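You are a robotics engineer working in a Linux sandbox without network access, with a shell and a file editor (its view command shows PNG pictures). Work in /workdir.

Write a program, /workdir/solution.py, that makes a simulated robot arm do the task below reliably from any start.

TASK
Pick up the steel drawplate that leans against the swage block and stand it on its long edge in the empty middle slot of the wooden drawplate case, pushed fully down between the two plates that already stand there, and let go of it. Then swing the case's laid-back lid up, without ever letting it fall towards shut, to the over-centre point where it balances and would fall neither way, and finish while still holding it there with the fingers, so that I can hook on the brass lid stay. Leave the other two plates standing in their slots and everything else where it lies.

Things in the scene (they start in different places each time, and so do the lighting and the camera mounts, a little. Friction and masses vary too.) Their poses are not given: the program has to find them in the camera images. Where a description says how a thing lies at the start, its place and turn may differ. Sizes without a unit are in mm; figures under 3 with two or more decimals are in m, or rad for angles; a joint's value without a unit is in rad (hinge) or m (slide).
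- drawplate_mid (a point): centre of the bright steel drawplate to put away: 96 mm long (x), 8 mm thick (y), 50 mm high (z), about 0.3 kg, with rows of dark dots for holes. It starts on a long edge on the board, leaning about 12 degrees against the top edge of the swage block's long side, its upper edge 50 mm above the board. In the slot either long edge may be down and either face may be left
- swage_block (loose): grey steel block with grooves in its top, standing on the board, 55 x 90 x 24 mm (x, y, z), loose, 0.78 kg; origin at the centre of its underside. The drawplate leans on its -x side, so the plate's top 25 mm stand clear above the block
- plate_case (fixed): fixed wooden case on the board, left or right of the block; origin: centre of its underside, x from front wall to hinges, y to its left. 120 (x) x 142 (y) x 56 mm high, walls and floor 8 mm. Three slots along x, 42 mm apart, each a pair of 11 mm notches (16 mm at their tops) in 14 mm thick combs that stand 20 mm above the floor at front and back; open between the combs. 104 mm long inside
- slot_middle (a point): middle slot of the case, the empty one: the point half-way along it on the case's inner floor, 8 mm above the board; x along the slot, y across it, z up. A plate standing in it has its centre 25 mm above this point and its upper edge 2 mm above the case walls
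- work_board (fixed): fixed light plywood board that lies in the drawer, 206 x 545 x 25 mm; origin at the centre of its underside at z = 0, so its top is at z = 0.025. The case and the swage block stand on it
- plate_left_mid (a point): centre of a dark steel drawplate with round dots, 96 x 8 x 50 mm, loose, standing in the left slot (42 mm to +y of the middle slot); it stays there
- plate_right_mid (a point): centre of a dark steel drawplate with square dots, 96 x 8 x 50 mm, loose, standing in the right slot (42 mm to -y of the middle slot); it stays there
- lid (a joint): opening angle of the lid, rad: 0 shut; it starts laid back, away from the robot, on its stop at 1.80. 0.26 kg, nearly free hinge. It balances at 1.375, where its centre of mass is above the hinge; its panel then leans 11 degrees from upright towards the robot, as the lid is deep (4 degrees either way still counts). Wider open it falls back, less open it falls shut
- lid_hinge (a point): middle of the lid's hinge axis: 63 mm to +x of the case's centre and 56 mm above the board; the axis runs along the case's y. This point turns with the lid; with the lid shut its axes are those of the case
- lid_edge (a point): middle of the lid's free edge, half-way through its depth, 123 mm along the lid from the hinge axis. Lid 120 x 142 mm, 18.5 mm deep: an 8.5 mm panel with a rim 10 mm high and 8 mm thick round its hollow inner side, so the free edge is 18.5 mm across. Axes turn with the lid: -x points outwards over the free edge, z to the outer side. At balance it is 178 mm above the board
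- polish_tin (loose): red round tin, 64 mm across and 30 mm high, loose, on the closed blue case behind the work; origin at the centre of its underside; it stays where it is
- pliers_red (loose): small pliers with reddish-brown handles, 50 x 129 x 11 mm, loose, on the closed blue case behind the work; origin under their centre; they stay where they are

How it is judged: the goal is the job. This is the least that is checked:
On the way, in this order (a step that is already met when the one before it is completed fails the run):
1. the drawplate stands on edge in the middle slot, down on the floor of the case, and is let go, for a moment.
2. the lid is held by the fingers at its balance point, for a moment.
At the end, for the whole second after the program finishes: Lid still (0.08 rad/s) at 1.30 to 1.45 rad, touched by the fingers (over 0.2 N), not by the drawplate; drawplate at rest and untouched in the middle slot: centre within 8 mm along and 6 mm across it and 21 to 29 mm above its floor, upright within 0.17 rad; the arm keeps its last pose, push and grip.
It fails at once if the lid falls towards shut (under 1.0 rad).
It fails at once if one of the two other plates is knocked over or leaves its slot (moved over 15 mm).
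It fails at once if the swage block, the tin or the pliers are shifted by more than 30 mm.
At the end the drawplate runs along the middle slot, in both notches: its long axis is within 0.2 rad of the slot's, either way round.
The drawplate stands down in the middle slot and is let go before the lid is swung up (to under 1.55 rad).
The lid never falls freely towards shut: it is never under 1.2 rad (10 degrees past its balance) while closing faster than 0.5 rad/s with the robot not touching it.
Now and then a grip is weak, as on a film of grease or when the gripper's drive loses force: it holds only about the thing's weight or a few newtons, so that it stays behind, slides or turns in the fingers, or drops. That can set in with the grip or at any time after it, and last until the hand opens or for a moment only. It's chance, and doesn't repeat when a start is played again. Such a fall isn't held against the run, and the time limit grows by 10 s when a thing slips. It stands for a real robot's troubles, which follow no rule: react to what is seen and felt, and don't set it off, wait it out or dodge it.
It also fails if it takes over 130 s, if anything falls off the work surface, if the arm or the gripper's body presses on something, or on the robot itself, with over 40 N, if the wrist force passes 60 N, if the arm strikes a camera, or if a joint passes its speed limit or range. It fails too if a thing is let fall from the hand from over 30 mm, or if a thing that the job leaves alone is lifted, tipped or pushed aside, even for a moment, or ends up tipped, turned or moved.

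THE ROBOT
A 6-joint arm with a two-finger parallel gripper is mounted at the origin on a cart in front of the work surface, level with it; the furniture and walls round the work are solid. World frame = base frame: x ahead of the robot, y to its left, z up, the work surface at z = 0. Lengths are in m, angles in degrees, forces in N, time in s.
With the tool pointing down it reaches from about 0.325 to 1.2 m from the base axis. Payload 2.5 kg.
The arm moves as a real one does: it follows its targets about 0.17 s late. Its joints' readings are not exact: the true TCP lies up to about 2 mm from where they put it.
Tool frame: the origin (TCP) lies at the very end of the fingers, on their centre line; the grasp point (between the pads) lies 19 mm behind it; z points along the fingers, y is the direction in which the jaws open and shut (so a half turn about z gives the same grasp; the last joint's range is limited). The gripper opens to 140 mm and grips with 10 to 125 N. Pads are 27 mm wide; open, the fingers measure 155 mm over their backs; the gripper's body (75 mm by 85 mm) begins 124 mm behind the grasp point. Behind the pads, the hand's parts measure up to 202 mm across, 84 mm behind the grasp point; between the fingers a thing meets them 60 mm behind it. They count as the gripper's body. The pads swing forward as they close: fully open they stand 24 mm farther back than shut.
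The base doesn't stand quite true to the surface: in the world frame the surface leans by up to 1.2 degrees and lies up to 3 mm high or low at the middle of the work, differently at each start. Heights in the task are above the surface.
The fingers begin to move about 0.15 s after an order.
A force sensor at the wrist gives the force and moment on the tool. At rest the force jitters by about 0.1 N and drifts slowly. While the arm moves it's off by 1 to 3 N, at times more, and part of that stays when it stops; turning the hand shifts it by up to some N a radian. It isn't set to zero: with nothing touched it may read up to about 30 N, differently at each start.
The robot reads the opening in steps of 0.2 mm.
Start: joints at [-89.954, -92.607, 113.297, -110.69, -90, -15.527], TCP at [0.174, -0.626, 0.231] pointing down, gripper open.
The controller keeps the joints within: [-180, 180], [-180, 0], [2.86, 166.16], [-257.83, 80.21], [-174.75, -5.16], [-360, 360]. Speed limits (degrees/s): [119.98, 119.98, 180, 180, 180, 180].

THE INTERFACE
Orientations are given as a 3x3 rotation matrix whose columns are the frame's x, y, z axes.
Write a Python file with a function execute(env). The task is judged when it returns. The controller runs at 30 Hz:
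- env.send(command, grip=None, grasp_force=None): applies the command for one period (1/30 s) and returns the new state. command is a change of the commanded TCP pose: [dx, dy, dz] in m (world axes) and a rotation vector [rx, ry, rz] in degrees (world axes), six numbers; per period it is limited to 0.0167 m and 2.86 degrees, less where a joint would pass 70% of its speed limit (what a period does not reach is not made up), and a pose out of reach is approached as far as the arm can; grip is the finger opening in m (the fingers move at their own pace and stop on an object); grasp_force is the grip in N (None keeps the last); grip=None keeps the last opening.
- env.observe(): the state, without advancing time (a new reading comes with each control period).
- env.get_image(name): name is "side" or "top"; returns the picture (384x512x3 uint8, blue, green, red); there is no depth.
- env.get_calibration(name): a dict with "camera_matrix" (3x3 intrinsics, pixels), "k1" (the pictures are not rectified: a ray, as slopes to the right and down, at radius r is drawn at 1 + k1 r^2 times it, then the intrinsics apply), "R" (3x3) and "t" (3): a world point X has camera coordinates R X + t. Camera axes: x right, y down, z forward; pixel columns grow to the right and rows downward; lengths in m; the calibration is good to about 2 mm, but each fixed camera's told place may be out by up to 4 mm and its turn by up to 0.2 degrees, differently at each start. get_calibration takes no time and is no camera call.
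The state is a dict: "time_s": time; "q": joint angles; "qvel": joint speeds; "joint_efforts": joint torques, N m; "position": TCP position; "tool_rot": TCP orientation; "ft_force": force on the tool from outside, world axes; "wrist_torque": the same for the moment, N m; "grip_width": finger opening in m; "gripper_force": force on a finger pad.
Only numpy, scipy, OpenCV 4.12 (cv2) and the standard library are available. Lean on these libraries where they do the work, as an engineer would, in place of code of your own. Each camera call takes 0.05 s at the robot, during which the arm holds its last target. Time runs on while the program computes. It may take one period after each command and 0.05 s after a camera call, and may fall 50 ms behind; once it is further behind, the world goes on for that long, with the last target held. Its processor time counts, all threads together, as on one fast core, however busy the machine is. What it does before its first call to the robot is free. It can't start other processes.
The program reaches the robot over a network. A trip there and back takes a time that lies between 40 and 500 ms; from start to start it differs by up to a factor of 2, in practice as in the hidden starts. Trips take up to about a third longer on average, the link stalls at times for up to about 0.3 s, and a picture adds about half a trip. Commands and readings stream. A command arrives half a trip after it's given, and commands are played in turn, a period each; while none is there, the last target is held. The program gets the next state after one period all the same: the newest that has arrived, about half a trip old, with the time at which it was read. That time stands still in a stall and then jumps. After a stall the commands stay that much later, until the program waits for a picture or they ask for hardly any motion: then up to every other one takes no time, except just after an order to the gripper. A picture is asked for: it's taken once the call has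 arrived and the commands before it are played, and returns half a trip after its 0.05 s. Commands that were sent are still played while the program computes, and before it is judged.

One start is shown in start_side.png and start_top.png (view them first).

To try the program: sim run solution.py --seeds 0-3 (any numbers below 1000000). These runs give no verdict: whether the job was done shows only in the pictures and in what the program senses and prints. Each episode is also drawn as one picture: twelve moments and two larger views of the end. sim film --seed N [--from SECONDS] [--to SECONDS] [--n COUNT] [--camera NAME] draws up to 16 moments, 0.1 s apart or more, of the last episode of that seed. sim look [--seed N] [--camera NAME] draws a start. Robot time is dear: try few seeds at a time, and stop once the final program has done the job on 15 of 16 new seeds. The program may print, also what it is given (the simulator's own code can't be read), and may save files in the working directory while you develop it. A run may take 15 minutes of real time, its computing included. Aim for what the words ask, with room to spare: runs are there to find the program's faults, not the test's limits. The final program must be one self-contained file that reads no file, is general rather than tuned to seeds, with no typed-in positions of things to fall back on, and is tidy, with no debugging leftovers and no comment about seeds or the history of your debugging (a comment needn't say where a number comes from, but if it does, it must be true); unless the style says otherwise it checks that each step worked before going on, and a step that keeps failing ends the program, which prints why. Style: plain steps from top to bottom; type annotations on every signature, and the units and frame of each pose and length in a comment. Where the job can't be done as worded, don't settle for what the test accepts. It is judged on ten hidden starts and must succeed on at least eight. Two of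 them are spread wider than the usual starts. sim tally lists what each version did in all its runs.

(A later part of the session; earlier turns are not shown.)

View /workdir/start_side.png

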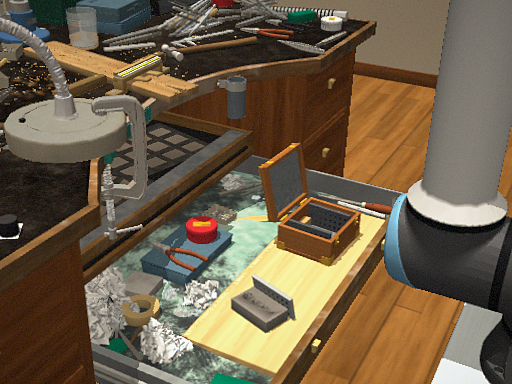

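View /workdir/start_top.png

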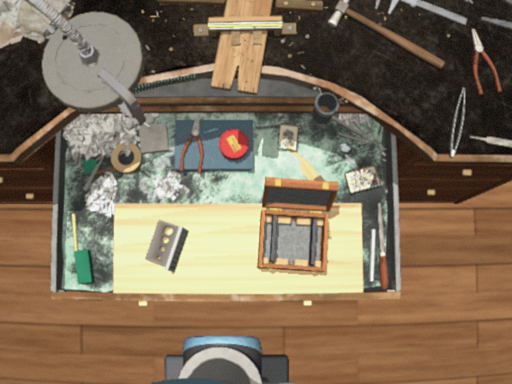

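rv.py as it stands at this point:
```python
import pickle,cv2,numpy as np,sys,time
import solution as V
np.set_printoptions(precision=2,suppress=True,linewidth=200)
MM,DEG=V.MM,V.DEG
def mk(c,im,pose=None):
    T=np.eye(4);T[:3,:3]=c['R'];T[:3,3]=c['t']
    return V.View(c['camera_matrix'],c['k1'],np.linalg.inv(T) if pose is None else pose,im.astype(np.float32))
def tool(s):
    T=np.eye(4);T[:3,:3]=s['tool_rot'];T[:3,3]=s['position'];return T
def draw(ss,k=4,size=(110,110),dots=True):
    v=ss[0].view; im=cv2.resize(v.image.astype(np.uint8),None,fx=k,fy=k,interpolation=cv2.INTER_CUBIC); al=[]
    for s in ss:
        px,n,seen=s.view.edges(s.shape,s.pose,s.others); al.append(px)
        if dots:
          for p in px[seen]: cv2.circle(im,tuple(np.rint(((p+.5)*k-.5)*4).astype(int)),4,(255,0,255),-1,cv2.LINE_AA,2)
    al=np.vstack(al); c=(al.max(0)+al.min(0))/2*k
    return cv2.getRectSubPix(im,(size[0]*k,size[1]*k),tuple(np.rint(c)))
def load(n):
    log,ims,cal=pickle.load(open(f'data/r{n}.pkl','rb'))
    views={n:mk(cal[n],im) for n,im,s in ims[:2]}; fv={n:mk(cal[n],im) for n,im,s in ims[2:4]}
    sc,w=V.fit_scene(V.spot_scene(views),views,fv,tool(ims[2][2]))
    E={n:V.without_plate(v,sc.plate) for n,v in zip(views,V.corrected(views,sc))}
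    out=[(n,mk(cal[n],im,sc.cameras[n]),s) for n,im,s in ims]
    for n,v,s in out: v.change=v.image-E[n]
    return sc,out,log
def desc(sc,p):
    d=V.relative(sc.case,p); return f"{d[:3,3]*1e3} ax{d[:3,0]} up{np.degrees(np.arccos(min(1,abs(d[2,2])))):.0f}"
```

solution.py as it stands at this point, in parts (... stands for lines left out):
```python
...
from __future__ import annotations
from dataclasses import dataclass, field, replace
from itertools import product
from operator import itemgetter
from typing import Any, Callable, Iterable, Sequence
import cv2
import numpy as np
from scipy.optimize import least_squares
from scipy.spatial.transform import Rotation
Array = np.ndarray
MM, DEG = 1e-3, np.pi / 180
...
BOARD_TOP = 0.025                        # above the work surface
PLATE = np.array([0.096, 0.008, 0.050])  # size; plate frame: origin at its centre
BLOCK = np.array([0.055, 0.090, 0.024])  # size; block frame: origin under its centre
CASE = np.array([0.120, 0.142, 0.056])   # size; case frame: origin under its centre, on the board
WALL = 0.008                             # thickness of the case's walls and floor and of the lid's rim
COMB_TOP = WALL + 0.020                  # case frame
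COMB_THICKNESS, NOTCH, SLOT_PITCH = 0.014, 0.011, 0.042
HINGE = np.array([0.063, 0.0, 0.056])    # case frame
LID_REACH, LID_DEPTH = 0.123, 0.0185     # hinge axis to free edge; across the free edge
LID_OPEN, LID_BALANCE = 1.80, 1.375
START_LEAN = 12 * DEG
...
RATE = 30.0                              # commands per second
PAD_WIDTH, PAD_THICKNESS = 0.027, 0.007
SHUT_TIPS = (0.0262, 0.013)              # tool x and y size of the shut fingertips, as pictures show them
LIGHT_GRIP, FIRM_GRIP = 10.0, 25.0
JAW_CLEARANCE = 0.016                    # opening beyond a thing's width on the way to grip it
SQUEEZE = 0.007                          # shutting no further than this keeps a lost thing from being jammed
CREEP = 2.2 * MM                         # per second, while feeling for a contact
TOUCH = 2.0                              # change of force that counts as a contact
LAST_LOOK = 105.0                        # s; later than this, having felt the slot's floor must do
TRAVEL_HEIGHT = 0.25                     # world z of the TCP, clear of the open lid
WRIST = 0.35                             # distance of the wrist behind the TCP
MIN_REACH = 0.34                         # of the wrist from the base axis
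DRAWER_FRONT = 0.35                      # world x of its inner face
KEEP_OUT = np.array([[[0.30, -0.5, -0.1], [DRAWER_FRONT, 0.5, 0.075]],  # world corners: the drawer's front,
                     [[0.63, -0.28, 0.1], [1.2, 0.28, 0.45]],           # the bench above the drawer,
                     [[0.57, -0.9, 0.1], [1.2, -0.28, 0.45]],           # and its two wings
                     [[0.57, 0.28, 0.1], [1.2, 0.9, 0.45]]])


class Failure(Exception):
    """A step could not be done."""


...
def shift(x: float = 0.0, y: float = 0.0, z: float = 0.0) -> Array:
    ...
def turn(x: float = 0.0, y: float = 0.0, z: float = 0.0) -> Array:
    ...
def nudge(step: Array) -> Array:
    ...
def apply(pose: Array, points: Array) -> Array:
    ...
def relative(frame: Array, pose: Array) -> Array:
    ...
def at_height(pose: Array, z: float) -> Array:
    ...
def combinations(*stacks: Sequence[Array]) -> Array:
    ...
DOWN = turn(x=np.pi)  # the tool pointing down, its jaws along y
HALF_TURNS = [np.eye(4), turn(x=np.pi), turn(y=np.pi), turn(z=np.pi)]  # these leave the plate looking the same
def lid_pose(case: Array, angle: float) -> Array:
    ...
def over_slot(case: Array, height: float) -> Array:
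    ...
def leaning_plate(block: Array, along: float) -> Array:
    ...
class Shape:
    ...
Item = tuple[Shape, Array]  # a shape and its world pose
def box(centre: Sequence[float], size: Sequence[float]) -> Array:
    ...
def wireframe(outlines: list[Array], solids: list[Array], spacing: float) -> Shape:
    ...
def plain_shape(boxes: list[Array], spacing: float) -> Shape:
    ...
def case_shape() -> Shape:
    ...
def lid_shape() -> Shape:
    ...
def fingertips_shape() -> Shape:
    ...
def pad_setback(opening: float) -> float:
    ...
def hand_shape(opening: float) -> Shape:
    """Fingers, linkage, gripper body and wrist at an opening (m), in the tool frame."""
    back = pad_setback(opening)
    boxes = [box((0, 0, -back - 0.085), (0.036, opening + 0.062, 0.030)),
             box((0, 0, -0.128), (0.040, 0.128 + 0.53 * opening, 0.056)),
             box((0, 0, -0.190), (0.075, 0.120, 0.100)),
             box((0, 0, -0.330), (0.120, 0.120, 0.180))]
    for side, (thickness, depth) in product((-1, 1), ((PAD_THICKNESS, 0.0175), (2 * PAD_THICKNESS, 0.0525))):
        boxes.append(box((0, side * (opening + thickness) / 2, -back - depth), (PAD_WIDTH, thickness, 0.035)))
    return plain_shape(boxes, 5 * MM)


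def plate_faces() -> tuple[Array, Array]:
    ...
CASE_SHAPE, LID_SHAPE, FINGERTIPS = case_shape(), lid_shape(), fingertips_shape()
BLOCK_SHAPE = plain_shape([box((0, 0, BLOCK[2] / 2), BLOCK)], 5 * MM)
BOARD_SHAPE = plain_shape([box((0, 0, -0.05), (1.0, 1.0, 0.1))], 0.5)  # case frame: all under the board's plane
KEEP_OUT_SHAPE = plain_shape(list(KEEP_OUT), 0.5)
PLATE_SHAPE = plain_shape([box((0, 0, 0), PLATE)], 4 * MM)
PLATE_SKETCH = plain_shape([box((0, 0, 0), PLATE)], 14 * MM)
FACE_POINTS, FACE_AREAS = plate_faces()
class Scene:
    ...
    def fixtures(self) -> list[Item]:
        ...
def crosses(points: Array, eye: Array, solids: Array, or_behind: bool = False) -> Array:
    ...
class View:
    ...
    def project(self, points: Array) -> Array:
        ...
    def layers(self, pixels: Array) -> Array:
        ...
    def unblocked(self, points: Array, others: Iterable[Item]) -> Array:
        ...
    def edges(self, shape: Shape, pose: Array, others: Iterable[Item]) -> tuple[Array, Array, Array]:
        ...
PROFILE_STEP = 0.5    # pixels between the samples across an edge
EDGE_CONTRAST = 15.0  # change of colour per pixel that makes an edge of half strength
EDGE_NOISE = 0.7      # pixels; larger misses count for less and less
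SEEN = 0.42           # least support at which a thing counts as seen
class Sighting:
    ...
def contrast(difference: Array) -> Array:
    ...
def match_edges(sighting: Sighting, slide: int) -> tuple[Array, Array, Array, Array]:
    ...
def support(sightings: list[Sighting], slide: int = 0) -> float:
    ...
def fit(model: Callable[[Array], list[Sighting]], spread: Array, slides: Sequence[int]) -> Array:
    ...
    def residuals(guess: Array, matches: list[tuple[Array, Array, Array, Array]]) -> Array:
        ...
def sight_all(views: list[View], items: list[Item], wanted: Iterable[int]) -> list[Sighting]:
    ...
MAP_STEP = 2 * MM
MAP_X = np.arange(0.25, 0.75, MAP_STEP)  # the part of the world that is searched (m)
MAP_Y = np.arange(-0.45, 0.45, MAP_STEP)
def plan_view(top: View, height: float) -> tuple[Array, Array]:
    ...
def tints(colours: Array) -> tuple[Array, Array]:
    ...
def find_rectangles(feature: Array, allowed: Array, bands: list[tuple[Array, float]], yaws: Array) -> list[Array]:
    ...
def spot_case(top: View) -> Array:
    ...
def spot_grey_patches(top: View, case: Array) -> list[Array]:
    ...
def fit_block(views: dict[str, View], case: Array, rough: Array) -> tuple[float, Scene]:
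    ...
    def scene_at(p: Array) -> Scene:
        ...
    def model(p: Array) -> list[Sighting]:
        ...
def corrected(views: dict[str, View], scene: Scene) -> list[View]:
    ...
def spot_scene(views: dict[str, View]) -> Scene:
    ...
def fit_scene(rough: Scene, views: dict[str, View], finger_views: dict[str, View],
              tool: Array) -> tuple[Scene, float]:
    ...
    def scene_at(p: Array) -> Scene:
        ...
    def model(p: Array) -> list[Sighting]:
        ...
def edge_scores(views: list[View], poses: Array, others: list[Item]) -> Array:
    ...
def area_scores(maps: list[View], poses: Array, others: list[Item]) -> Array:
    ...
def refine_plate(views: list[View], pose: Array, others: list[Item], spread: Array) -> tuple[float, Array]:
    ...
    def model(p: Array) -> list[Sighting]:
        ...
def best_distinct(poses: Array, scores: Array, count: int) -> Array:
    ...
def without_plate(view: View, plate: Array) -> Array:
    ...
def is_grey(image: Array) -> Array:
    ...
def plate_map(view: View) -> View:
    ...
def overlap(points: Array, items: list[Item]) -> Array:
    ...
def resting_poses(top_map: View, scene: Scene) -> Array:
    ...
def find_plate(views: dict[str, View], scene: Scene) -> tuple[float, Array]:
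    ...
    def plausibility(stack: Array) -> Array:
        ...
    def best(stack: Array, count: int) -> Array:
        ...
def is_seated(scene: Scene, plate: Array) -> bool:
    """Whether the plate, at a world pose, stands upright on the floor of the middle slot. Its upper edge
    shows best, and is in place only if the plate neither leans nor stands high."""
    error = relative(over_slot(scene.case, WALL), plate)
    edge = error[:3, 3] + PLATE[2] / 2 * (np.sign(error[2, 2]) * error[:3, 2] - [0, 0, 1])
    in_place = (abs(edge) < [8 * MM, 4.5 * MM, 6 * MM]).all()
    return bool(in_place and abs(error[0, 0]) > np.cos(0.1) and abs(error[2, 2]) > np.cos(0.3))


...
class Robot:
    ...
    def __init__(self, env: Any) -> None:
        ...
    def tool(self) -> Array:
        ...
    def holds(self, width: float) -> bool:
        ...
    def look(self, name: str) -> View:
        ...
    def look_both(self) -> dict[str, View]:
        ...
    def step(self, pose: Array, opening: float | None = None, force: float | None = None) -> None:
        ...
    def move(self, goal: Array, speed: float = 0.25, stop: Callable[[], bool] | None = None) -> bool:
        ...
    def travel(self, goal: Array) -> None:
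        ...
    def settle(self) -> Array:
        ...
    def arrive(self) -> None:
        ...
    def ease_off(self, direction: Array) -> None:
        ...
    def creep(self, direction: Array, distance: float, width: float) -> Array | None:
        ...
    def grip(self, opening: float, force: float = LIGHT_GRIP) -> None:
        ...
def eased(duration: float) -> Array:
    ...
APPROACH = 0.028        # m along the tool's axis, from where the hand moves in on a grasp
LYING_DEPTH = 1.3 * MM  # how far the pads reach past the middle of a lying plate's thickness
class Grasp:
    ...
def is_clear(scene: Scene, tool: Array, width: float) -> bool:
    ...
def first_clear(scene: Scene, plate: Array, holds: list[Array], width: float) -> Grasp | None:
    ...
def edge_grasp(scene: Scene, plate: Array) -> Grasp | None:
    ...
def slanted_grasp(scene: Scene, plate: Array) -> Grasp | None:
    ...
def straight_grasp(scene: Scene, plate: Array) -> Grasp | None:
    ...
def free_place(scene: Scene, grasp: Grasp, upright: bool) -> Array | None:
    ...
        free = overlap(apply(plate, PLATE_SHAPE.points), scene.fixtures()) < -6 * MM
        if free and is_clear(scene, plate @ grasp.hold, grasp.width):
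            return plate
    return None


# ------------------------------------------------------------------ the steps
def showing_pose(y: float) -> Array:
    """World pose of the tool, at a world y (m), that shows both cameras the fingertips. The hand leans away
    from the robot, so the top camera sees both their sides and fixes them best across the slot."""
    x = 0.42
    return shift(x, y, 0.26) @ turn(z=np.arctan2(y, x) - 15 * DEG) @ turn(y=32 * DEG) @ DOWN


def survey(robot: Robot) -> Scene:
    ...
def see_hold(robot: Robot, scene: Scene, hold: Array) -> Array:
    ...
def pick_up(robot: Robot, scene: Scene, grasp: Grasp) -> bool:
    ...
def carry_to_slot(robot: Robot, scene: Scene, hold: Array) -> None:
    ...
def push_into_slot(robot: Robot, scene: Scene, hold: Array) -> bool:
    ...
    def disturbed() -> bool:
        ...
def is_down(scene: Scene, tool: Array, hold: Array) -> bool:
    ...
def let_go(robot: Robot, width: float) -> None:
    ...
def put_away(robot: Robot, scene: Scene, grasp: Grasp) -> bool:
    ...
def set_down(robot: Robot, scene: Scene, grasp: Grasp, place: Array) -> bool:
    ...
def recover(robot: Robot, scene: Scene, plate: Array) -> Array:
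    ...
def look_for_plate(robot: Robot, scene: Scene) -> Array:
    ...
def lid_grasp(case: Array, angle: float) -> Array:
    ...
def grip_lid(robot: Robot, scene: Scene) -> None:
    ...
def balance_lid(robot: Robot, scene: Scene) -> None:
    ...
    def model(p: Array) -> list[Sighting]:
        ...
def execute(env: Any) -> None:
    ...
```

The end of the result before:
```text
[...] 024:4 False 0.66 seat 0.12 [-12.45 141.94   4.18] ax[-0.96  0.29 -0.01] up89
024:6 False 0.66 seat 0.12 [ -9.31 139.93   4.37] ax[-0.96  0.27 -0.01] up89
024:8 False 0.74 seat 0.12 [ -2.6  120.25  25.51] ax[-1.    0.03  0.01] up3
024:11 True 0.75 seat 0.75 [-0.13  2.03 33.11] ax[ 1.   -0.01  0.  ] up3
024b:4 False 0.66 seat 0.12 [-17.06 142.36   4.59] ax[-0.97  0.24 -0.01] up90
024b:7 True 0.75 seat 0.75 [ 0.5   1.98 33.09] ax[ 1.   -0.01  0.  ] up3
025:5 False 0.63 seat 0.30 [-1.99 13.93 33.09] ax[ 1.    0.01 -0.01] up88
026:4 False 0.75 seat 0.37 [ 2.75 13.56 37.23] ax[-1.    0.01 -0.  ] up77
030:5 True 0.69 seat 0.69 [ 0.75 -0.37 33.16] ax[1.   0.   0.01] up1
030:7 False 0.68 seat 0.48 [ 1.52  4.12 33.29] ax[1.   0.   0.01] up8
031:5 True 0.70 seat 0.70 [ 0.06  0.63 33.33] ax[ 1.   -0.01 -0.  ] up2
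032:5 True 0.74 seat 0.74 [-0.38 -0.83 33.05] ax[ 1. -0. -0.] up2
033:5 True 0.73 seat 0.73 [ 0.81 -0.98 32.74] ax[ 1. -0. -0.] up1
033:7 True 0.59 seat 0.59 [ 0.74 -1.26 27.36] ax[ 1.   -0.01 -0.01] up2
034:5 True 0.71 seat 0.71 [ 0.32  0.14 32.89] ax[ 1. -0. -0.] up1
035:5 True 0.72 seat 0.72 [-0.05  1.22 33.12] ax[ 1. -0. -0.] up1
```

```bash
cd /workdir; python3 - <<'E'
t=open('solution.py').read()
def rep(a,b):
    global t
    assert a in t,a
    t=t.replace(a,b)
rep("(abs(edge) < [8 * MM, 4.5 * MM, 3 * MM]).all()" if "4.5 * MM, 3 * MM]" in t else "(abs(edge) < [8 * MM, 4.5 * MM, 6 * MM]).all()","abs(edge[0]) < 8 * MM and abs(edge[1]) < 4.5 * MM and -2.5 * MM < edge[2] < 5 * MM")
rep('''[[0.63, -0.28, 0.1], [1.2, 0.28, 0.45]],           # the bench above the drawer,
                     [[0.57, -0.9, 0.1], [1.2, -0.28, 0.45]],           # and its two wings
                     [[0.57, 0.28, 0.1], [1.2, 0.9, 0.45]]])''','''[[0.63, -0.9, 0.1], [1.2, 0.9, 0.42]],             # the bench above the drawer,
                     [[0.575, -0.9, 0.1], [1.2, -0.32, 0.36]],          # and its two wings
                     [[0.575, 0.32, 0.1], [1.2, 0.9, 0.36]]])''')
rep("MIN_REACH = 0.34 ","MIN_REACH = 0.33 ")
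rep("box((0, 0, -0.330), (0.120, 0.120, 0.180))","box((0, 0, -0.330), (0.100, 0.100, 0.180))")
open('solution.py','w').write(t)
E
cat > i.py <<'E'
from rv import *
r=np.random.default_rng(0); bad=0; N=0; deps=[]
while N<400:
    c=V.shift(r.uniform(.40,.48),r.uniform(-.22,.16),.025)@V.turn(z=r.uniform(-25,25)*DEG)
    b=V.shift(r.uniform(.41,.49),r.uniform(-.25,.2),.025)@V.turn(z=(90+r.uniform(-45,45))*DEG)
    p=V.leaning_plate(b,r.uniform(-.005,.005)); sc=V.Scene(c,b,p,{})
    if min(abs(V.relative(c,x)[1,3]) for x in (b,p))<.13: continue
    N+=1; g=V.edge_grasp(sc,p)
    if g is None: bad+=1; print(V.relative(c,p)[:2,3],p[:2,3],p[:2,0],c[:2,0])
    else: deps.append(round(g.hold[2,3],3))
print(bad,np.unique(deps,return_counts=True))
E
python3 i.py; awk 'length>120' solution.py; sed -n '/^def survey/,$p' solution.py
```

```text
[ 0.1  -0.17] [ 0.49 -0.16] [-0.96 -0.27] [ 0.98 -0.2 ]
[ 0.05 -0.16] [ 0.43 -0.09] [-0.86  0.51] [ 0.95 -0.3 ]
[ 0.05 -0.16] [ 0.46 -0.27] [-0.85  0.53] [1.   0.01]
3 (array([0.01]), array([397]))
def survey(robot: Robot) -> Scene:
    """Find the things and the cameras in the robot's frame."""
    robot.step(robot.target, 0.0, LIGHT_GRIP)
    views = robot.look_both()
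    rough = spot_scene(views)
    case_y, block_y, camera_y = rough.case[1, 3], rough.block[1, 3], views["top"].pose[1, 3]  # world, m
    for aside in (0.11, 0.135, 0.09):  # m from the case's centre towards the block, where the board is bare
        # Over bare board the top camera sees the fingertips best; further left the forearm would hide them.
        y = camera_y + np.clip(0.83 * (case_y + np.sign(block_y - case_y) * aside - camera_y), -0.14, 0.07)
        robot.move(showing_pose(y))
        robot.arrive()
        scene, weakest = fit_scene(rough, views, robot.look_both(), robot.tool())
        if weakest > SEEN:
            for name, view in zip(views, corrected(views, scene)):
                robot.empty_views[name] = replace(view, image=without_plate(view, scene.plate))
            return scene
    raise Failure("the case, the block, the plate or the fingertips cannot be made out in the pictures")


def see_hold(robot: Robot, scene: Scene, hold: Array) -> Array:
    """The hold on the plate's upper edge as the side camera sees it: the plate may have slid or turned."""
    side, tool = robot.look("side"), robot.tool()
    others = scene.fixtures() + [(hand_shape(PLATE[1]), tool)]
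    slides = product(np.arange(-6, 7, 2) * MM, np.arange(-18, 9, 2) * MM)
    poses = combinations([tool @ DOWN], [turn(y=pitch * DEG) for pitch in range(-24, 25, 3)],
                         [shift(x, 0, z - hold[2, 3]) for x, z in slides])
    spread = np.array([3 * MM, 0, 3 * MM, 0, 3 * DEG, 0])
    likely = best_distinct(poses, edge_scores([side], poses, others), 4)
    strength, plate = max((refine_plate([side], pose, others, spread) for pose in likely), key=itemgetter(0))
    if strength < SEEN:
        return hold
    # A small turn is noise, and following a large one would lay the hand against the lid.
    seen = relative(plate, tool)
    if 3 * DEG < abs(seen[0, 2]) < 15 * DEG:
        return seen
    return DOWN @ shift(*-relative(tool, plate)[:3, 3])


def pick_up(robot: Robot, scene: Scene, grasp: Grasp) -> bool:
    """Grip the plate and lift it a little, gripping afresh if it stays behind. Returns whether it is held."""
    tool, opening = grasp.plate @ grasp.hold, grasp.width + JAW_CLEARANCE
    by_edge = grasp.width == PLATE[1]
    robot.step(robot.target, opening, LIGHT_GRIP)
    robot.travel(tool @ shift(z=-APPROACH))
    robot.arrive()
    for _ in range(3):
        robot.move(tool, 0.025)
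        empty = robot.settle()
        robot.grip(grasp.width - SQUEEZE, LIGHT_GRIP if by_edge else FIRM_GRIP)
        if not robot.holds(grasp.width):
            break
        robot.move(tool @ shift(z=-6 * MM) if by_edge else shift(z=6 * MM) @ tool, 0.02)
        weight = empty[2] - robot.settle()[2]
        if not robot.holds(grasp.width):
            break
        if weight > 2.0 or (by_edge and see_hold(robot, scene, grasp.hold)[2, 3] < grasp.hold[2, 3] + 2 * MM):
            return True
        print("The plate stayed behind; gripping it again.")
        robot.grip(opening)
    return False


def carry_to_slot(robot: Robot, scene: Scene, hold: Array) -> None:
    """Bring the plate over the middle slot from the side, past the lid, and high enough to clear the
    walls even if it slides down in the fingers."""
    height = CASE[2] + 0.024  # of the plate's lower edge, case frame
    hover = over_slot(scene.case, height) @ hold
    robot.move(at_height(robot.target, max(hover[2, 3], robot.target[2, 3])), 0.12)
    aside = relative(scene.case, robot.target)[1, 3]
    if abs(aside) > 0.1:
        robot.move(over_slot(scene.case, height) @ shift(-0.008, np.sign(aside) * 0.1) @ hold, 0.15)
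    robot.move(hover, 0.15)
    robot.arrive()


def push_into_slot(robot: Robot, scene: Scene, hold: Array) -> bool:
    """Lower the plate into the slot; if it catches, go up and correct. Returns whether it was felt on
    the floor."""
    down, across, aside = -scene.case[:3, 2], scene.case[:3, 1], 0.0  # world axes; m along the case's y

    def disturbed() -> bool:
        return np.linalg.norm(robot.state["ft_force"] - free) > 2 * TOUCH or not robot.holds(PLATE[1])

    hold = see_hold(robot, scene, hold)
    for _ in range(3):
        robot.move(over_slot(scene.case, CASE[2] + 4 * MM) @ shift(y=aside) @ hold, 0.04)
        free = robot.settle()
        if not robot.holds(PLATE[1]):
            return False
        if robot.move(over_slot(scene.case, COMB_TOP + 3 * MM) @ shift(y=aside) @ hold, 0.02, disturbed):
            force = robot.creep(down, COMB_TOP, PLATE[1])
        else:
            force = robot.state["ft_force"] - free
            robot.ease_off(down)
            robot.settle()
        if force is None or not robot.holds(PLATE[1]):
            return False
        if not is_down(scene, robot.tool(), hold):
            hold = see_hold(robot, scene, hold)  # it may have slid down in the fingers
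        if is_down(scene, robot.tool(), hold):
            return True
        print("The plate caught on the way down; trying again.")
        if abs(force @ across) > 1.0:
            aside += 1.5 * MM * np.sign(force @ across)
    return False


def is_down(scene: Scene, tool: Array, hold: Array) -> bool:
    """Whether the held plate is at the height of the case's floor, with the tool at a world pose."""
    return relative(over_slot(scene.case, WALL), tool @ np.linalg.inv(hold))[2, 3] < 4 * MM


def let_go(robot: Robot, width: float) -> None:
    """Open the fingers from a width (m) and draw them back."""
    robot.grip(width + JAW_CLEARANCE)
    robot.move(robot.target @ shift(z=-APPROACH), 0.06)


def put_away(robot: Robot, scene: Scene, grasp: Grasp) -> bool:
    """Take the standing plate to the slot and let go. Returns whether it was felt on the slot's floor."""
    felt = False
    if pick_up(robot, scene, grasp):
        carry_to_slot(robot, scene, grasp.hold)
        felt = robot.holds(grasp.width) and push_into_slot(robot, scene, grasp.hold)
    let_go(robot, grasp.width)
    return felt


def set_down(robot: Robot, scene: Scene, grasp: Grasp, place: Array) -> bool:
    """Move the lying plate to a world pose on the board. Returns whether it was felt to arrive there."""
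    tool, felt = place @ grasp.hold, False
    if pick_up(robot, scene, grasp):
        robot.travel(shift(z=0.03) @ tool)
        robot.arrive()
        if robot.holds(grasp.width):
            robot.move(shift(z=6 * MM) @ tool, 0.03)
            felt = robot.creep(-scene.case[:3, 2], 10 * MM, grasp.width) is not None
    arrived = felt and abs(robot.tool()[2, 3] - tool[2, 3]) < 4 * MM
    let_go(robot, grasp.width)
    return arrived


def recover(robot: Robot, scene: Scene, plate: Array) -> Array:
    """Stand up a plate that lies at a world pose, or else move it into the open. Returns its new world pose."""
    for grasp, upright in ((slanted_grasp(scene, plate), True), (straight_grasp(scene, plate), False)):
        place = None if grasp is None else free_place(scene, grasp, upright)
        if place is not None:
            print("The plate has fallen over; " + ("standing it up." if upright else "moving it into the open."))
            return place if set_down(robot, scene, grasp, place) else look_for_plate(robot, scene)
    raise Failure("the plate lies where the fingers cannot get at it")


def look_for_plate(robot: Robot, scene: Scene) -> Array:
    """Go home, out of the cameras' way, and find the plate's world pose."""
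    robot.travel(robot.home)
    robot.arrive()
    for _ in range(2):
        strength, plate = find_plate(robot.look_both(), scene)
        if strength > SEEN:
            seen = relative(scene.case, plate)
            if seen[2, 3] > PLATE[1]:
                return plate
            # This low it lies flat on the board, which fixes its height better than the pictures do.
            yaw = np.arctan2(seen[1, 0], seen[0, 0])
            return scene.case @ shift(*seen[:2, 3], PLATE[1] / 2) @ turn(z=yaw) @ turn(x=np.pi / 2)
    raise Failure("the plate cannot be found in the pictures")


def lid_grasp(case: Array, angle: float) -> Array:
    """World pose of the tool on the lid's free edge at an opening angle (rad). The hand keeps the slant of
    the balanced lid, away from the bench, and the rim rolls between the pads."""
    rim = lid_pose(case, angle) @ shift(WALL / 2 - LID_REACH, 0, LID_DEPTH / 2)
    tool = lid_pose(case, LID_BALANCE - np.pi / 2) @ turn(z=-np.pi / 2) @ DOWN
    tool[:3, 3] = rim[:3, 3]
    return tool @ shift(z=0.015)


def grip_lid(robot: Robot, scene: Scene) -> None:
    """Take the laid-back lid by its free edge."""
    tool, opening = lid_grasp(scene.case, LID_OPEN), LID_DEPTH + JAW_CLEARANCE
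    robot.step(robot.target, opening, LIGHT_GRIP)
    robot.travel(tool @ shift(z=-0.05))
    for _ in range(3):
        robot.move(tool @ shift(z=-APPROACH))
        robot.arrive()
        robot.move(tool, 0.025)
        robot.settle()
        robot.grip(LID_DEPTH - SQUEEZE)
        if robot.holds(LID_DEPTH):
            return
        robot.grip(opening)
    raise Failure("the fingers do not get hold of the lid")


def balance_lid(robot: Robot, scene: Scene) -> None:
    """Swing the held lid to its balance point, check its angle in the side view and keep it there."""
    def model(p: Array) -> list[Sighting]:
        others = [(CASE_SHAPE, scene.case), (hand_shape(LID_DEPTH), robot.tool())]
        return [Sighting(side, LID_SHAPE, lid_pose(scene.case, LID_BALANCE + p[0]), others)]

    angle, goal = LID_OPEN, LID_BALANCE  # of the hand's place on its arc
    for _ in range(3):
        for share in eased(0.5 + 7 * abs(goal - angle)):
            robot.step(lid_grasp(scene.case, angle + share * (goal - angle)))
        robot.settle()
        if not robot.holds(LID_DEPTH):
            raise Failure("the lid has slipped out of the fingers")
        side = robot.look("side")
        error = fit(model, np.array([0.1]), (5, 1, 0))
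        if abs(error[0]) < 0.03 or support(model(error)) < SEEN:
            print(f"Done: the plate is in its slot and the lid is held at {LID_BALANCE + error[0]:.3f} rad.")
            return
        angle, goal = goal, goal - float(error[0].clip(-0.03, 0.03))
    raise Failure("the lid does not come to its balance point")


def execute(env: Any) -> None:
    """Do the job."""
    cv2.setNumThreads(1)
    robot = Robot(env)
    try:
        scene = survey(robot)
        plate = scene.plate
        for _ in range(6):
            grasp = edge_grasp(scene, plate)
            if grasp is None:
                plate = recover(robot, scene, plate)
                continue
            if put_away(robot, scene, grasp) and robot.state["time_s"] > LAST_LOOK:
                break
            plate = look_for_plate(robot, scene)
            if is_seated(scene, plate):
                break
        else:
            raise Failure("the plate does not end up in its slot")
        grip_lid(robot, scene)
        balance_lid(robot, scene)
    except Failure as failure:
        print(f"Stopped: {failure}.")
```

```bash
cd /workdir; python3 - <<'E'
t=open('solution.py').read()
def rep(a,b):
    global t
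    assert a in t,a
    t=t.replace(a,b)
def between(a,b,new):
    global t
    i=t.index(a); j=t.index(b,i); t=t[:i]+new+t[j:]
between("def showing_pose(","        robot.arrive()\n        scene, weakest",'''def showing_pose(camera: Array, background_y: float) -> Array:
    """World pose of the tool that shows both cameras the fingertips: to the top camera, at its world pose,
    in front of the board at a world y (m). The hand leans away from the robot, so that this camera sees
    both sides of the fingertips and fixes them best across the slot."""
    x, z = 0.42, 0.26  # world, m
    aside = (background_y - camera[1, 3]) * (camera[2, 3] - z) / (camera[2, 3] - BOARD_TOP)
    y = camera[1, 3] + np.clip(aside, -0.14, 0.07)  # further left the forearm would hide them
    return shift(x, y, z) @ turn(z=np.arctan2(y, x) - 15 * DEG) @ turn(y=32 * DEG) @ DOWN


def survey(robot: Robot) -> Scene:
    """Find the things and the cameras in the robot's frame."""
    robot.step(robot.target, 0.0, LIGHT_GRIP)
    views = robot.look_both()
    rough = spot_scene(views)
    case_y, block_y = rough.case[1, 3], rough.block[1, 3]  # world, m
    for aside in (0.11, 0.135, 0.09):  # m from the case's centre towards the block, where the board is bare
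        robot.move(showing_pose(views["top"].pose, case_y + np.sign(block_y - case_y) * aside))
''')
rep('''        return hold
    # A small turn''','''        return hold
    if relative(tool, plate)[2, 3] > hold[2, 3] + 3 * MM:
        print("The plate has slid down in the fingers.")
    # A small turn''')
rep("    seen = relative(plate, tool)\n","    seen = relative(plate, tool)  # plate frame\n")
rep("    side, tool = robot.look(\"side\"), robot.tool()\n","    side, tool = robot.look(\"side\"), robot.tool()  # world\n")
rep("np.arange(-18, 9, 2) * MM)\n","np.arange(-18, 9, 2) * MM)  # m, plate frame\n")
rep("grasp.width + JAW_CLEARANCE\n    by_edge","grasp.width + JAW_CLEARANCE  # world pose; m\n    by_edge")
rep("    hover = over_slot(scene.case, height) @ hold\n","    hover = over_slot(scene.case, height) @ hold  # world pose of the tool\n")
rep("    aside = relative(scene.case, robot.target)[1, 3]\n","    aside = relative(scene.case, robot.target)[1, 3]  # m, case frame\n")
rep("    tool, felt = place @ grasp.hold, False\n","    tool, felt = place @ grasp.hold, False  # world pose\n")
rep("            seen = relative(scene.case, plate)\n","            seen = relative(scene.case, plate)  # case frame\n")
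rep("LID_DEPTH + JAW_CLEARANCE\n    robot.step","LID_DEPTH + JAW_CLEARANCE  # world pose; m\n    robot.step")
rep("# of the hand's place on its arc","# rad, the hand's place on its arc")
rep('''    let_go(robot, grasp.width)
    return felt
''','''    if not robot.holds(grasp.width):
        print("The plate is no longer in the fingers.")
    let_go(robot, grasp.width)
    return felt
''')
rep('''        if abs(error[0]) < 0.03 or support(model(error)) < SEEN:
            print(f"Done: the plate is in its slot and the lid is held at {LID_BALANCE + error[0]:.3f} rad.")
''','''        if support(model(error)) < SEEN:
            print("Done: the lid is held at its balance by the hand's place; the camera cannot confirm it.")
            return
        if abs(error[0]) < 0.03:
            print(f"Done: the lid is held, and seen at {LID_BALANCE + error[0]:.3f} rad.")
''')
rep('''        scene = survey(robot)
        plate = scene.plate
''','''        # 1. Find the things.
        scene = survey(robot)

        # 2. Put the plate in its slot, fetching it back from wherever it may fall.
        plate = scene.plate  # world pose
''')
rep('''        grip_lid(robot, scene)
        balance''','''        print("The plate stands in its slot.")

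        # 3. Bring the lid to its balance and keep holding it.
        grip_lid(robot, scene)
        balance''')
open('solution.py','w').write(t)
E
awk 'length>120' solution.py; grep -n "lambda\|seed" solution.py; sim run solution.py --seeds 100-107
```

```text
seed 100: ran (64.72 s, 1.16 s of it while the program computed)
  peaks (forces smoothed over 0.04 s; joint_speed as a share of its limit): {'wrist_N': 18.22, 'joint_speed': 0.42}
  printed:
    The plate has slid down in the fingers.
    The plate stayed behind; gripping it again.
    The plate stands in its slot.
    Done: the lid is held, and seen at 1.380 rad.
seed 101: ran (58.23 s, 1.17 s of it while the program computed)
  peaks (forces smoothed over 0.04 s; joint_speed as a share of its limit): {'wrist_N': 21.0, 'joint_speed': 0.33}
  printed:
    The plate stands in its slot.
    Done: the lid is held, and seen at 1.378 rad.
seed 102: ran (58.89 s, 1.22 s of it while the program computed)
  peaks (forces smoothed over 0.04 s; joint_speed as a share of its limit): {'wrist_N': 22.25, 'joint_speed': 0.4}
  printed:
    The plate stands in its slot.
    Done: the lid is held, and seen at 1.376 rad.
seed 103: ran (58.48 s, 1.18 s of it while the program computed)
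  peaks (forces smoothed over 0.04 s; joint_speed as a share of its limit): {'wrist_N': 15.98, 'joint_speed': 0.32}
  printed:
    The plate stands in its slot.
    Done: the lid is held, and seen at 1.377 rad.
seed 104: ran (58.24 s, 1.21 s of it while the program computed)
  peaks (forces smoothed over 0.04 s; joint_speed as a share of its limit): {'wrist_N': 19.82, 'joint_speed': 0.4}
  printed:
    The plate stands in its slot.
    Done: the lid is held, and seen at 1.378 rad.
seed 105: ran (60.91 s, 1.16 s of it while the program computed)
  peaks (forces smoothed over 0.04 s; joint_speed as a share of its limit): {'wrist_N': 21.14, 'joint_speed': 0.45}
  printed:
    The plate stands in its slot.
    Done: the lid is held, and seen at 1.378 rad.
seed 106: ran (58.95 s, 1.18 s of it while the program computed)
  peaks (forces smoothed over 0.04 s; joint_speed as a share of its limit): {'wrist_N': 18.89, 'joint_speed': 0.34}
  printed:
    The plate stands in its slot.
    Done: the lid is held, and seen at 1.378 rad.
seed 107: ran (59.58 s, 1.21 s of it while the program computed)
  peaks (forces smoothed over 0.04 s; joint_speed as a share of its limit): {'wrist_N': 18.96, 'joint_speed': 0.41}
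  printed:
    The plate stands in its slot.
    Done: the lid is held, and seen at 1.375 rad.
seed 100 drawn, picture: /workdir/pics/film_79_100.png
seed 101 drawn, picture: /workdir/pics/film_79_101.png
seed 102 drawn, picture: /workdir/pics/film_79_102.png
seed 103 drawn, picture: /workdir/pics/film_79_103.png
seed 104 drawn, picture: /workdir/pics/film_79_104.png
seed 105 drawn, picture: /workdir/pics/film_79_105.png
seed 106 drawn, picture: /workdir/pics/film_79_106.png
seed 107 drawn, picture: /workdir/pics/film_79_107.png
8 run
```

```bash
cd /workdir; sim run solution.py --seeds 108-115 | grep -v drawn; python3 - <<'E'
import cv2,glob,numpy as np
ims=[]
for s in range(100,116):
    im=cv2.imread(glob.glob(f'pics/film_*_{s}.png')[0]); c=im[675+170:675+440,600+200:600+520]
    c=cv2.resize(c,None,fx=1.4,fy=1.4,interpolation=cv2.INTER_CUBIC); cv2.putText(c,str(s),(5,25),0,.8,(255,255,255),2); ims.append(c)
cv2.imwrite('t.png',np.vstack([np.hstack(ims[i:i+4]) for i in range(0,16,4)]))
E
sim tally | tail -5
```

View /workdir/t.png

```text
seed 108: ran (58.35 s, 1.18 s of it while the program computed)
  peaks (forces smoothed over 0.04 s; joint_speed as a share of its limit): {'wrist_N': 19.28, 'joint_speed': 0.39}
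  printed:
    The plate stands in its slot.
    Done: the lid is held, and seen at 1.386 rad.
seed 109: ran (55.27 s, 1.24 s of it while the program computed)
  peaks (forces smoothed over 0.04 s; joint_speed as a share of its limit): {'wrist_N': 15.61, 'joint_speed': 0.34}
  printed:
    The plate stands in its slot.
    Done: the lid is held, and seen at 1.376 rad.
seed 110: ran (58.71 s, 1.21 s of it while the program computed)
  peaks (forces smoothed over 0.04 s; joint_speed as a share of its limit): {'wrist_N': 20.0, 'joint_speed': 0.33}
  printed:
    The plate stands in its slot.
    Done: the lid is held, and seen at 1.375 rad.
seed 111: ran (52.99 s, 1.15 s of it while the program computed)
  peaks (forces smoothed over 0.04 s; joint_speed as a share of its limit): {'wrist_N': 15.17, 'joint_speed': 0.39}
  printed:
    The plate stands in its slot.
    Done: the lid is held, and seen at 1.382 rad.
seed 112: ran (55.57 s, 1.12 s of it while the program computed)
  peaks (forces smoothed over 0.04 s; joint_speed as a share of its limit): {'wrist_N': 18.0, 'joint_speed': 0.47}
  printed:
    The plate stands in its slot.
    Done: the lid is held, and seen at 1.378 rad.
seed 113: ran (57.11 s, 1.15 s of it while the program computed)
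  peaks (forces smoothed over 0.04 s; joint_speed as a share of its limit): {'wrist_N': 15.46, 'joint_speed': 0.45}
  printed:
    The plate stands in its slot.
    Done: the lid is held, and seen at 1.376 rad.
seed 114: ran (52.83 s, 1.2 s of it while the program computed)
  peaks (forces smoothed over 0.04 s; joint_speed as a share of its limit): {'wrist_N': 13.17, 'joint_speed': 0.33}
  printed:
    The plate stands in its slot.
    Done: the lid is held, and seen at 1.373 rad.
seed 115: ran (54.6 s, 1.11 s of it while the program computed)
  peaks (forces smoothed over 0.04 s; joint_speed as a share of its limit): {'wrist_N': 17.26, 'joint_speed': 0.38}
  printed:
    The plate stands in its slot.
    Done: the lid is held, and seen at 1.374 rad.
8 run
version 16, dev.py: 2 runs, on seeds 25-26; peak wrist force 4 N, highest fall 39 mm, largest shift of a thing to be left alone 2 mm
version 17, dev.py: 2 runs, on seeds 23-24; peak wrist force 21 N, highest fall 21 mm, largest shift of a thing to be left alone 1 mm
version 18, dev.py: 1 runs, on seeds 23; peak wrist force 5 N, highest fall 14 mm, largest shift of a thing to be left alone 0 mm
version 19, dev.py: 6 runs, on seeds 30-35; peak wrist force 61 N, highest fall 0 mm, largest shift of a thing to be left alone 0 mm
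version 20, solution.py as it stands: 16 runs, on seeds 100-115; peak wrist force 22 N, highest fall 0 mm, largest shift of a thing to be left alone 0 mm
```

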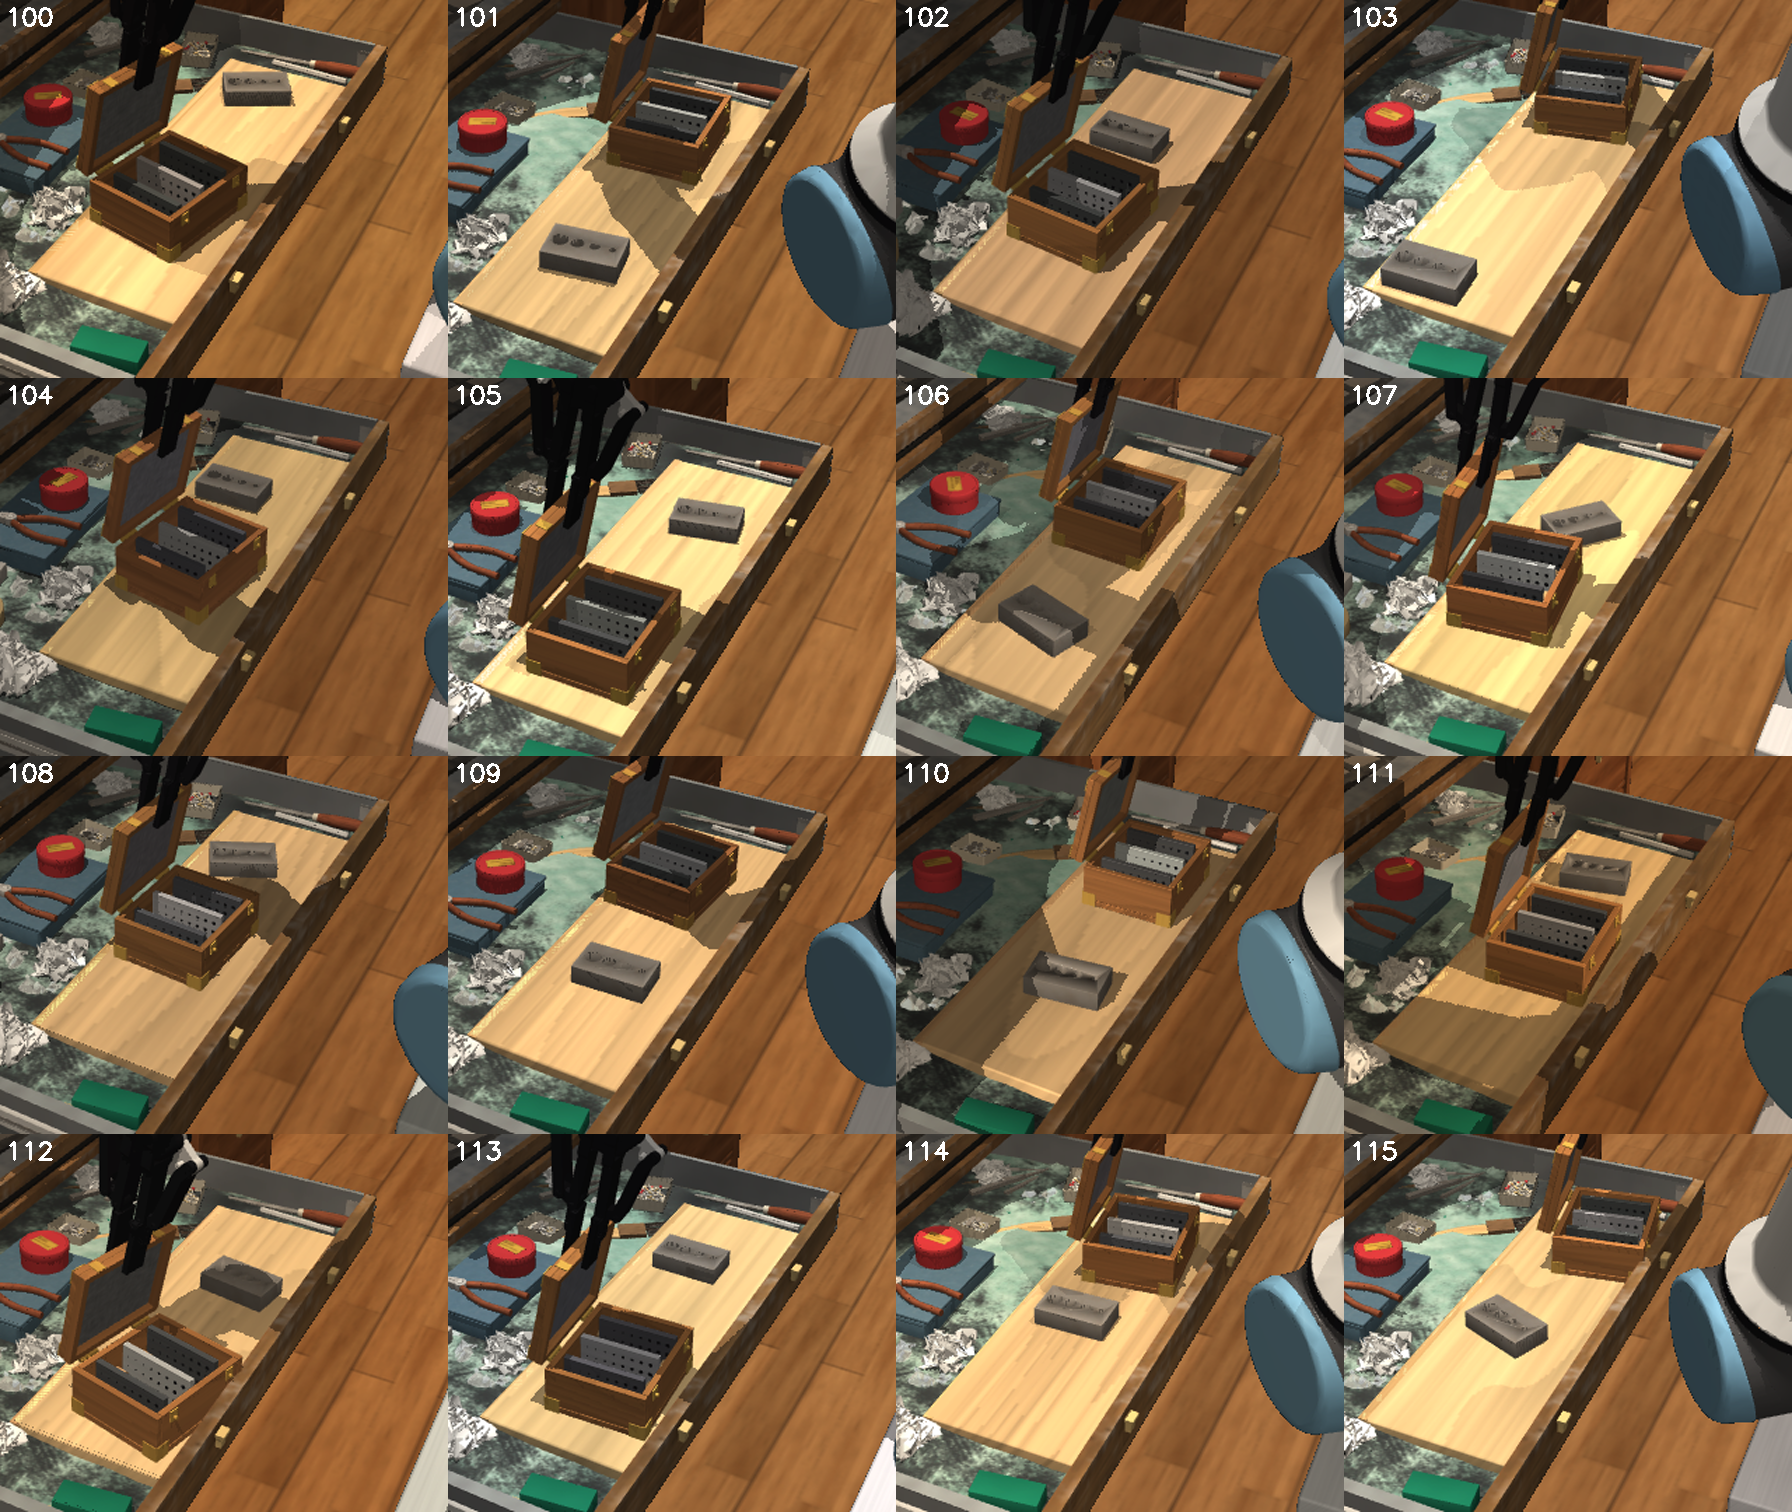

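```bash
cd /workdir; sim tally; python3 - <<'E'
import pickle,numpy as np
for n in('031','032','034','035'):
    s=[x[3] for x in pickle.load(open(f'data/r{n}.pkl','rb'))[0]][-1]; print(n,round(s['gripper_force'],1),s['grip_width'])
E
mkdir -p dev; for f in *.py *.sh t.png s.png out.txt data; do [ $f != solution.py ] && mv $f dev/; done; rm -rf __pycache__; ls; sim tally | tail -1
```

```text
versions 1-8: 41 runs
version 9, dev.py: 2 runs, on seeds 11; peak wrist force 4 N, highest fall 0 mm, largest shift of a thing to be left alone 0 mm
version 10, dev.py: 1 runs, on seeds 11; peak wrist force 4 N, highest fall 0 mm, largest shift of a thing to be left alone 0 mm
version 11, dev.py: 4 runs, on seeds 12-15; peak wrist force 18 N, highest fall 0 mm, largest shift of a thing to be left alone 1 mm
version 12, dev.py: 4 runs, on seeds 16-19; peak wrist force 20 N, highest fall 51 mm, largest shift of a thing to be left alone 1 mm
version 13, dev.py: 3 runs, on seeds 17-19; peak wrist force 26 N, highest fall 59 mm, largest shift of a thing to be left alone 1 mm
version 14, dev.py: 3 runs, on seeds 20-22; peak wrist force 9 N, highest fall 54 mm, largest shift of a thing to be left alone 0 mm
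version 15, dev.py: 2 runs, on seeds 23-24; peak wrist force 51 N, highest fall 21 mm, largest shift of a thing to be left alone 1 mm
version 16, dev.py: 2 runs, on seeds 25-26; peak wrist force 4 N, highest fall 39 mm, largest shift of a thing to be left alone 2 mm
version 17, dev.py: 2 runs, on seeds 23-24; peak wrist force 21 N, highest fall 21 mm, largest shift of a thing to be left alone 1 mm
version 18, dev.py: 1 runs, on seeds 23; peak wrist force 5 N, highest fall 14 mm, largest shift of a thing to be left alone 0 mm
version 19, dev.py: 6 runs, on seeds 30-35; peak wrist force 61 N, highest fall 0 mm, largest shift of a thing to be left alone 0 mm
version 20, solution.py as it stands: 16 runs, on seeds 100-115; peak wrist force 22 N, highest fall 0 mm, largest shift of a thing to be left alone 0 mm
031 10.0 0.017633
032 9.8 0.017633
034 9.7 0.017633
035 9.9 0.017633
dev
pics
solution.py
start_side.png
start_top.png
version 20, solution.py as it stands: 16 runs, on seeds 100-115; peak wrist force 22 N, highest fall 0 mm, largest shift of a thing to be left alone 0 mm
```

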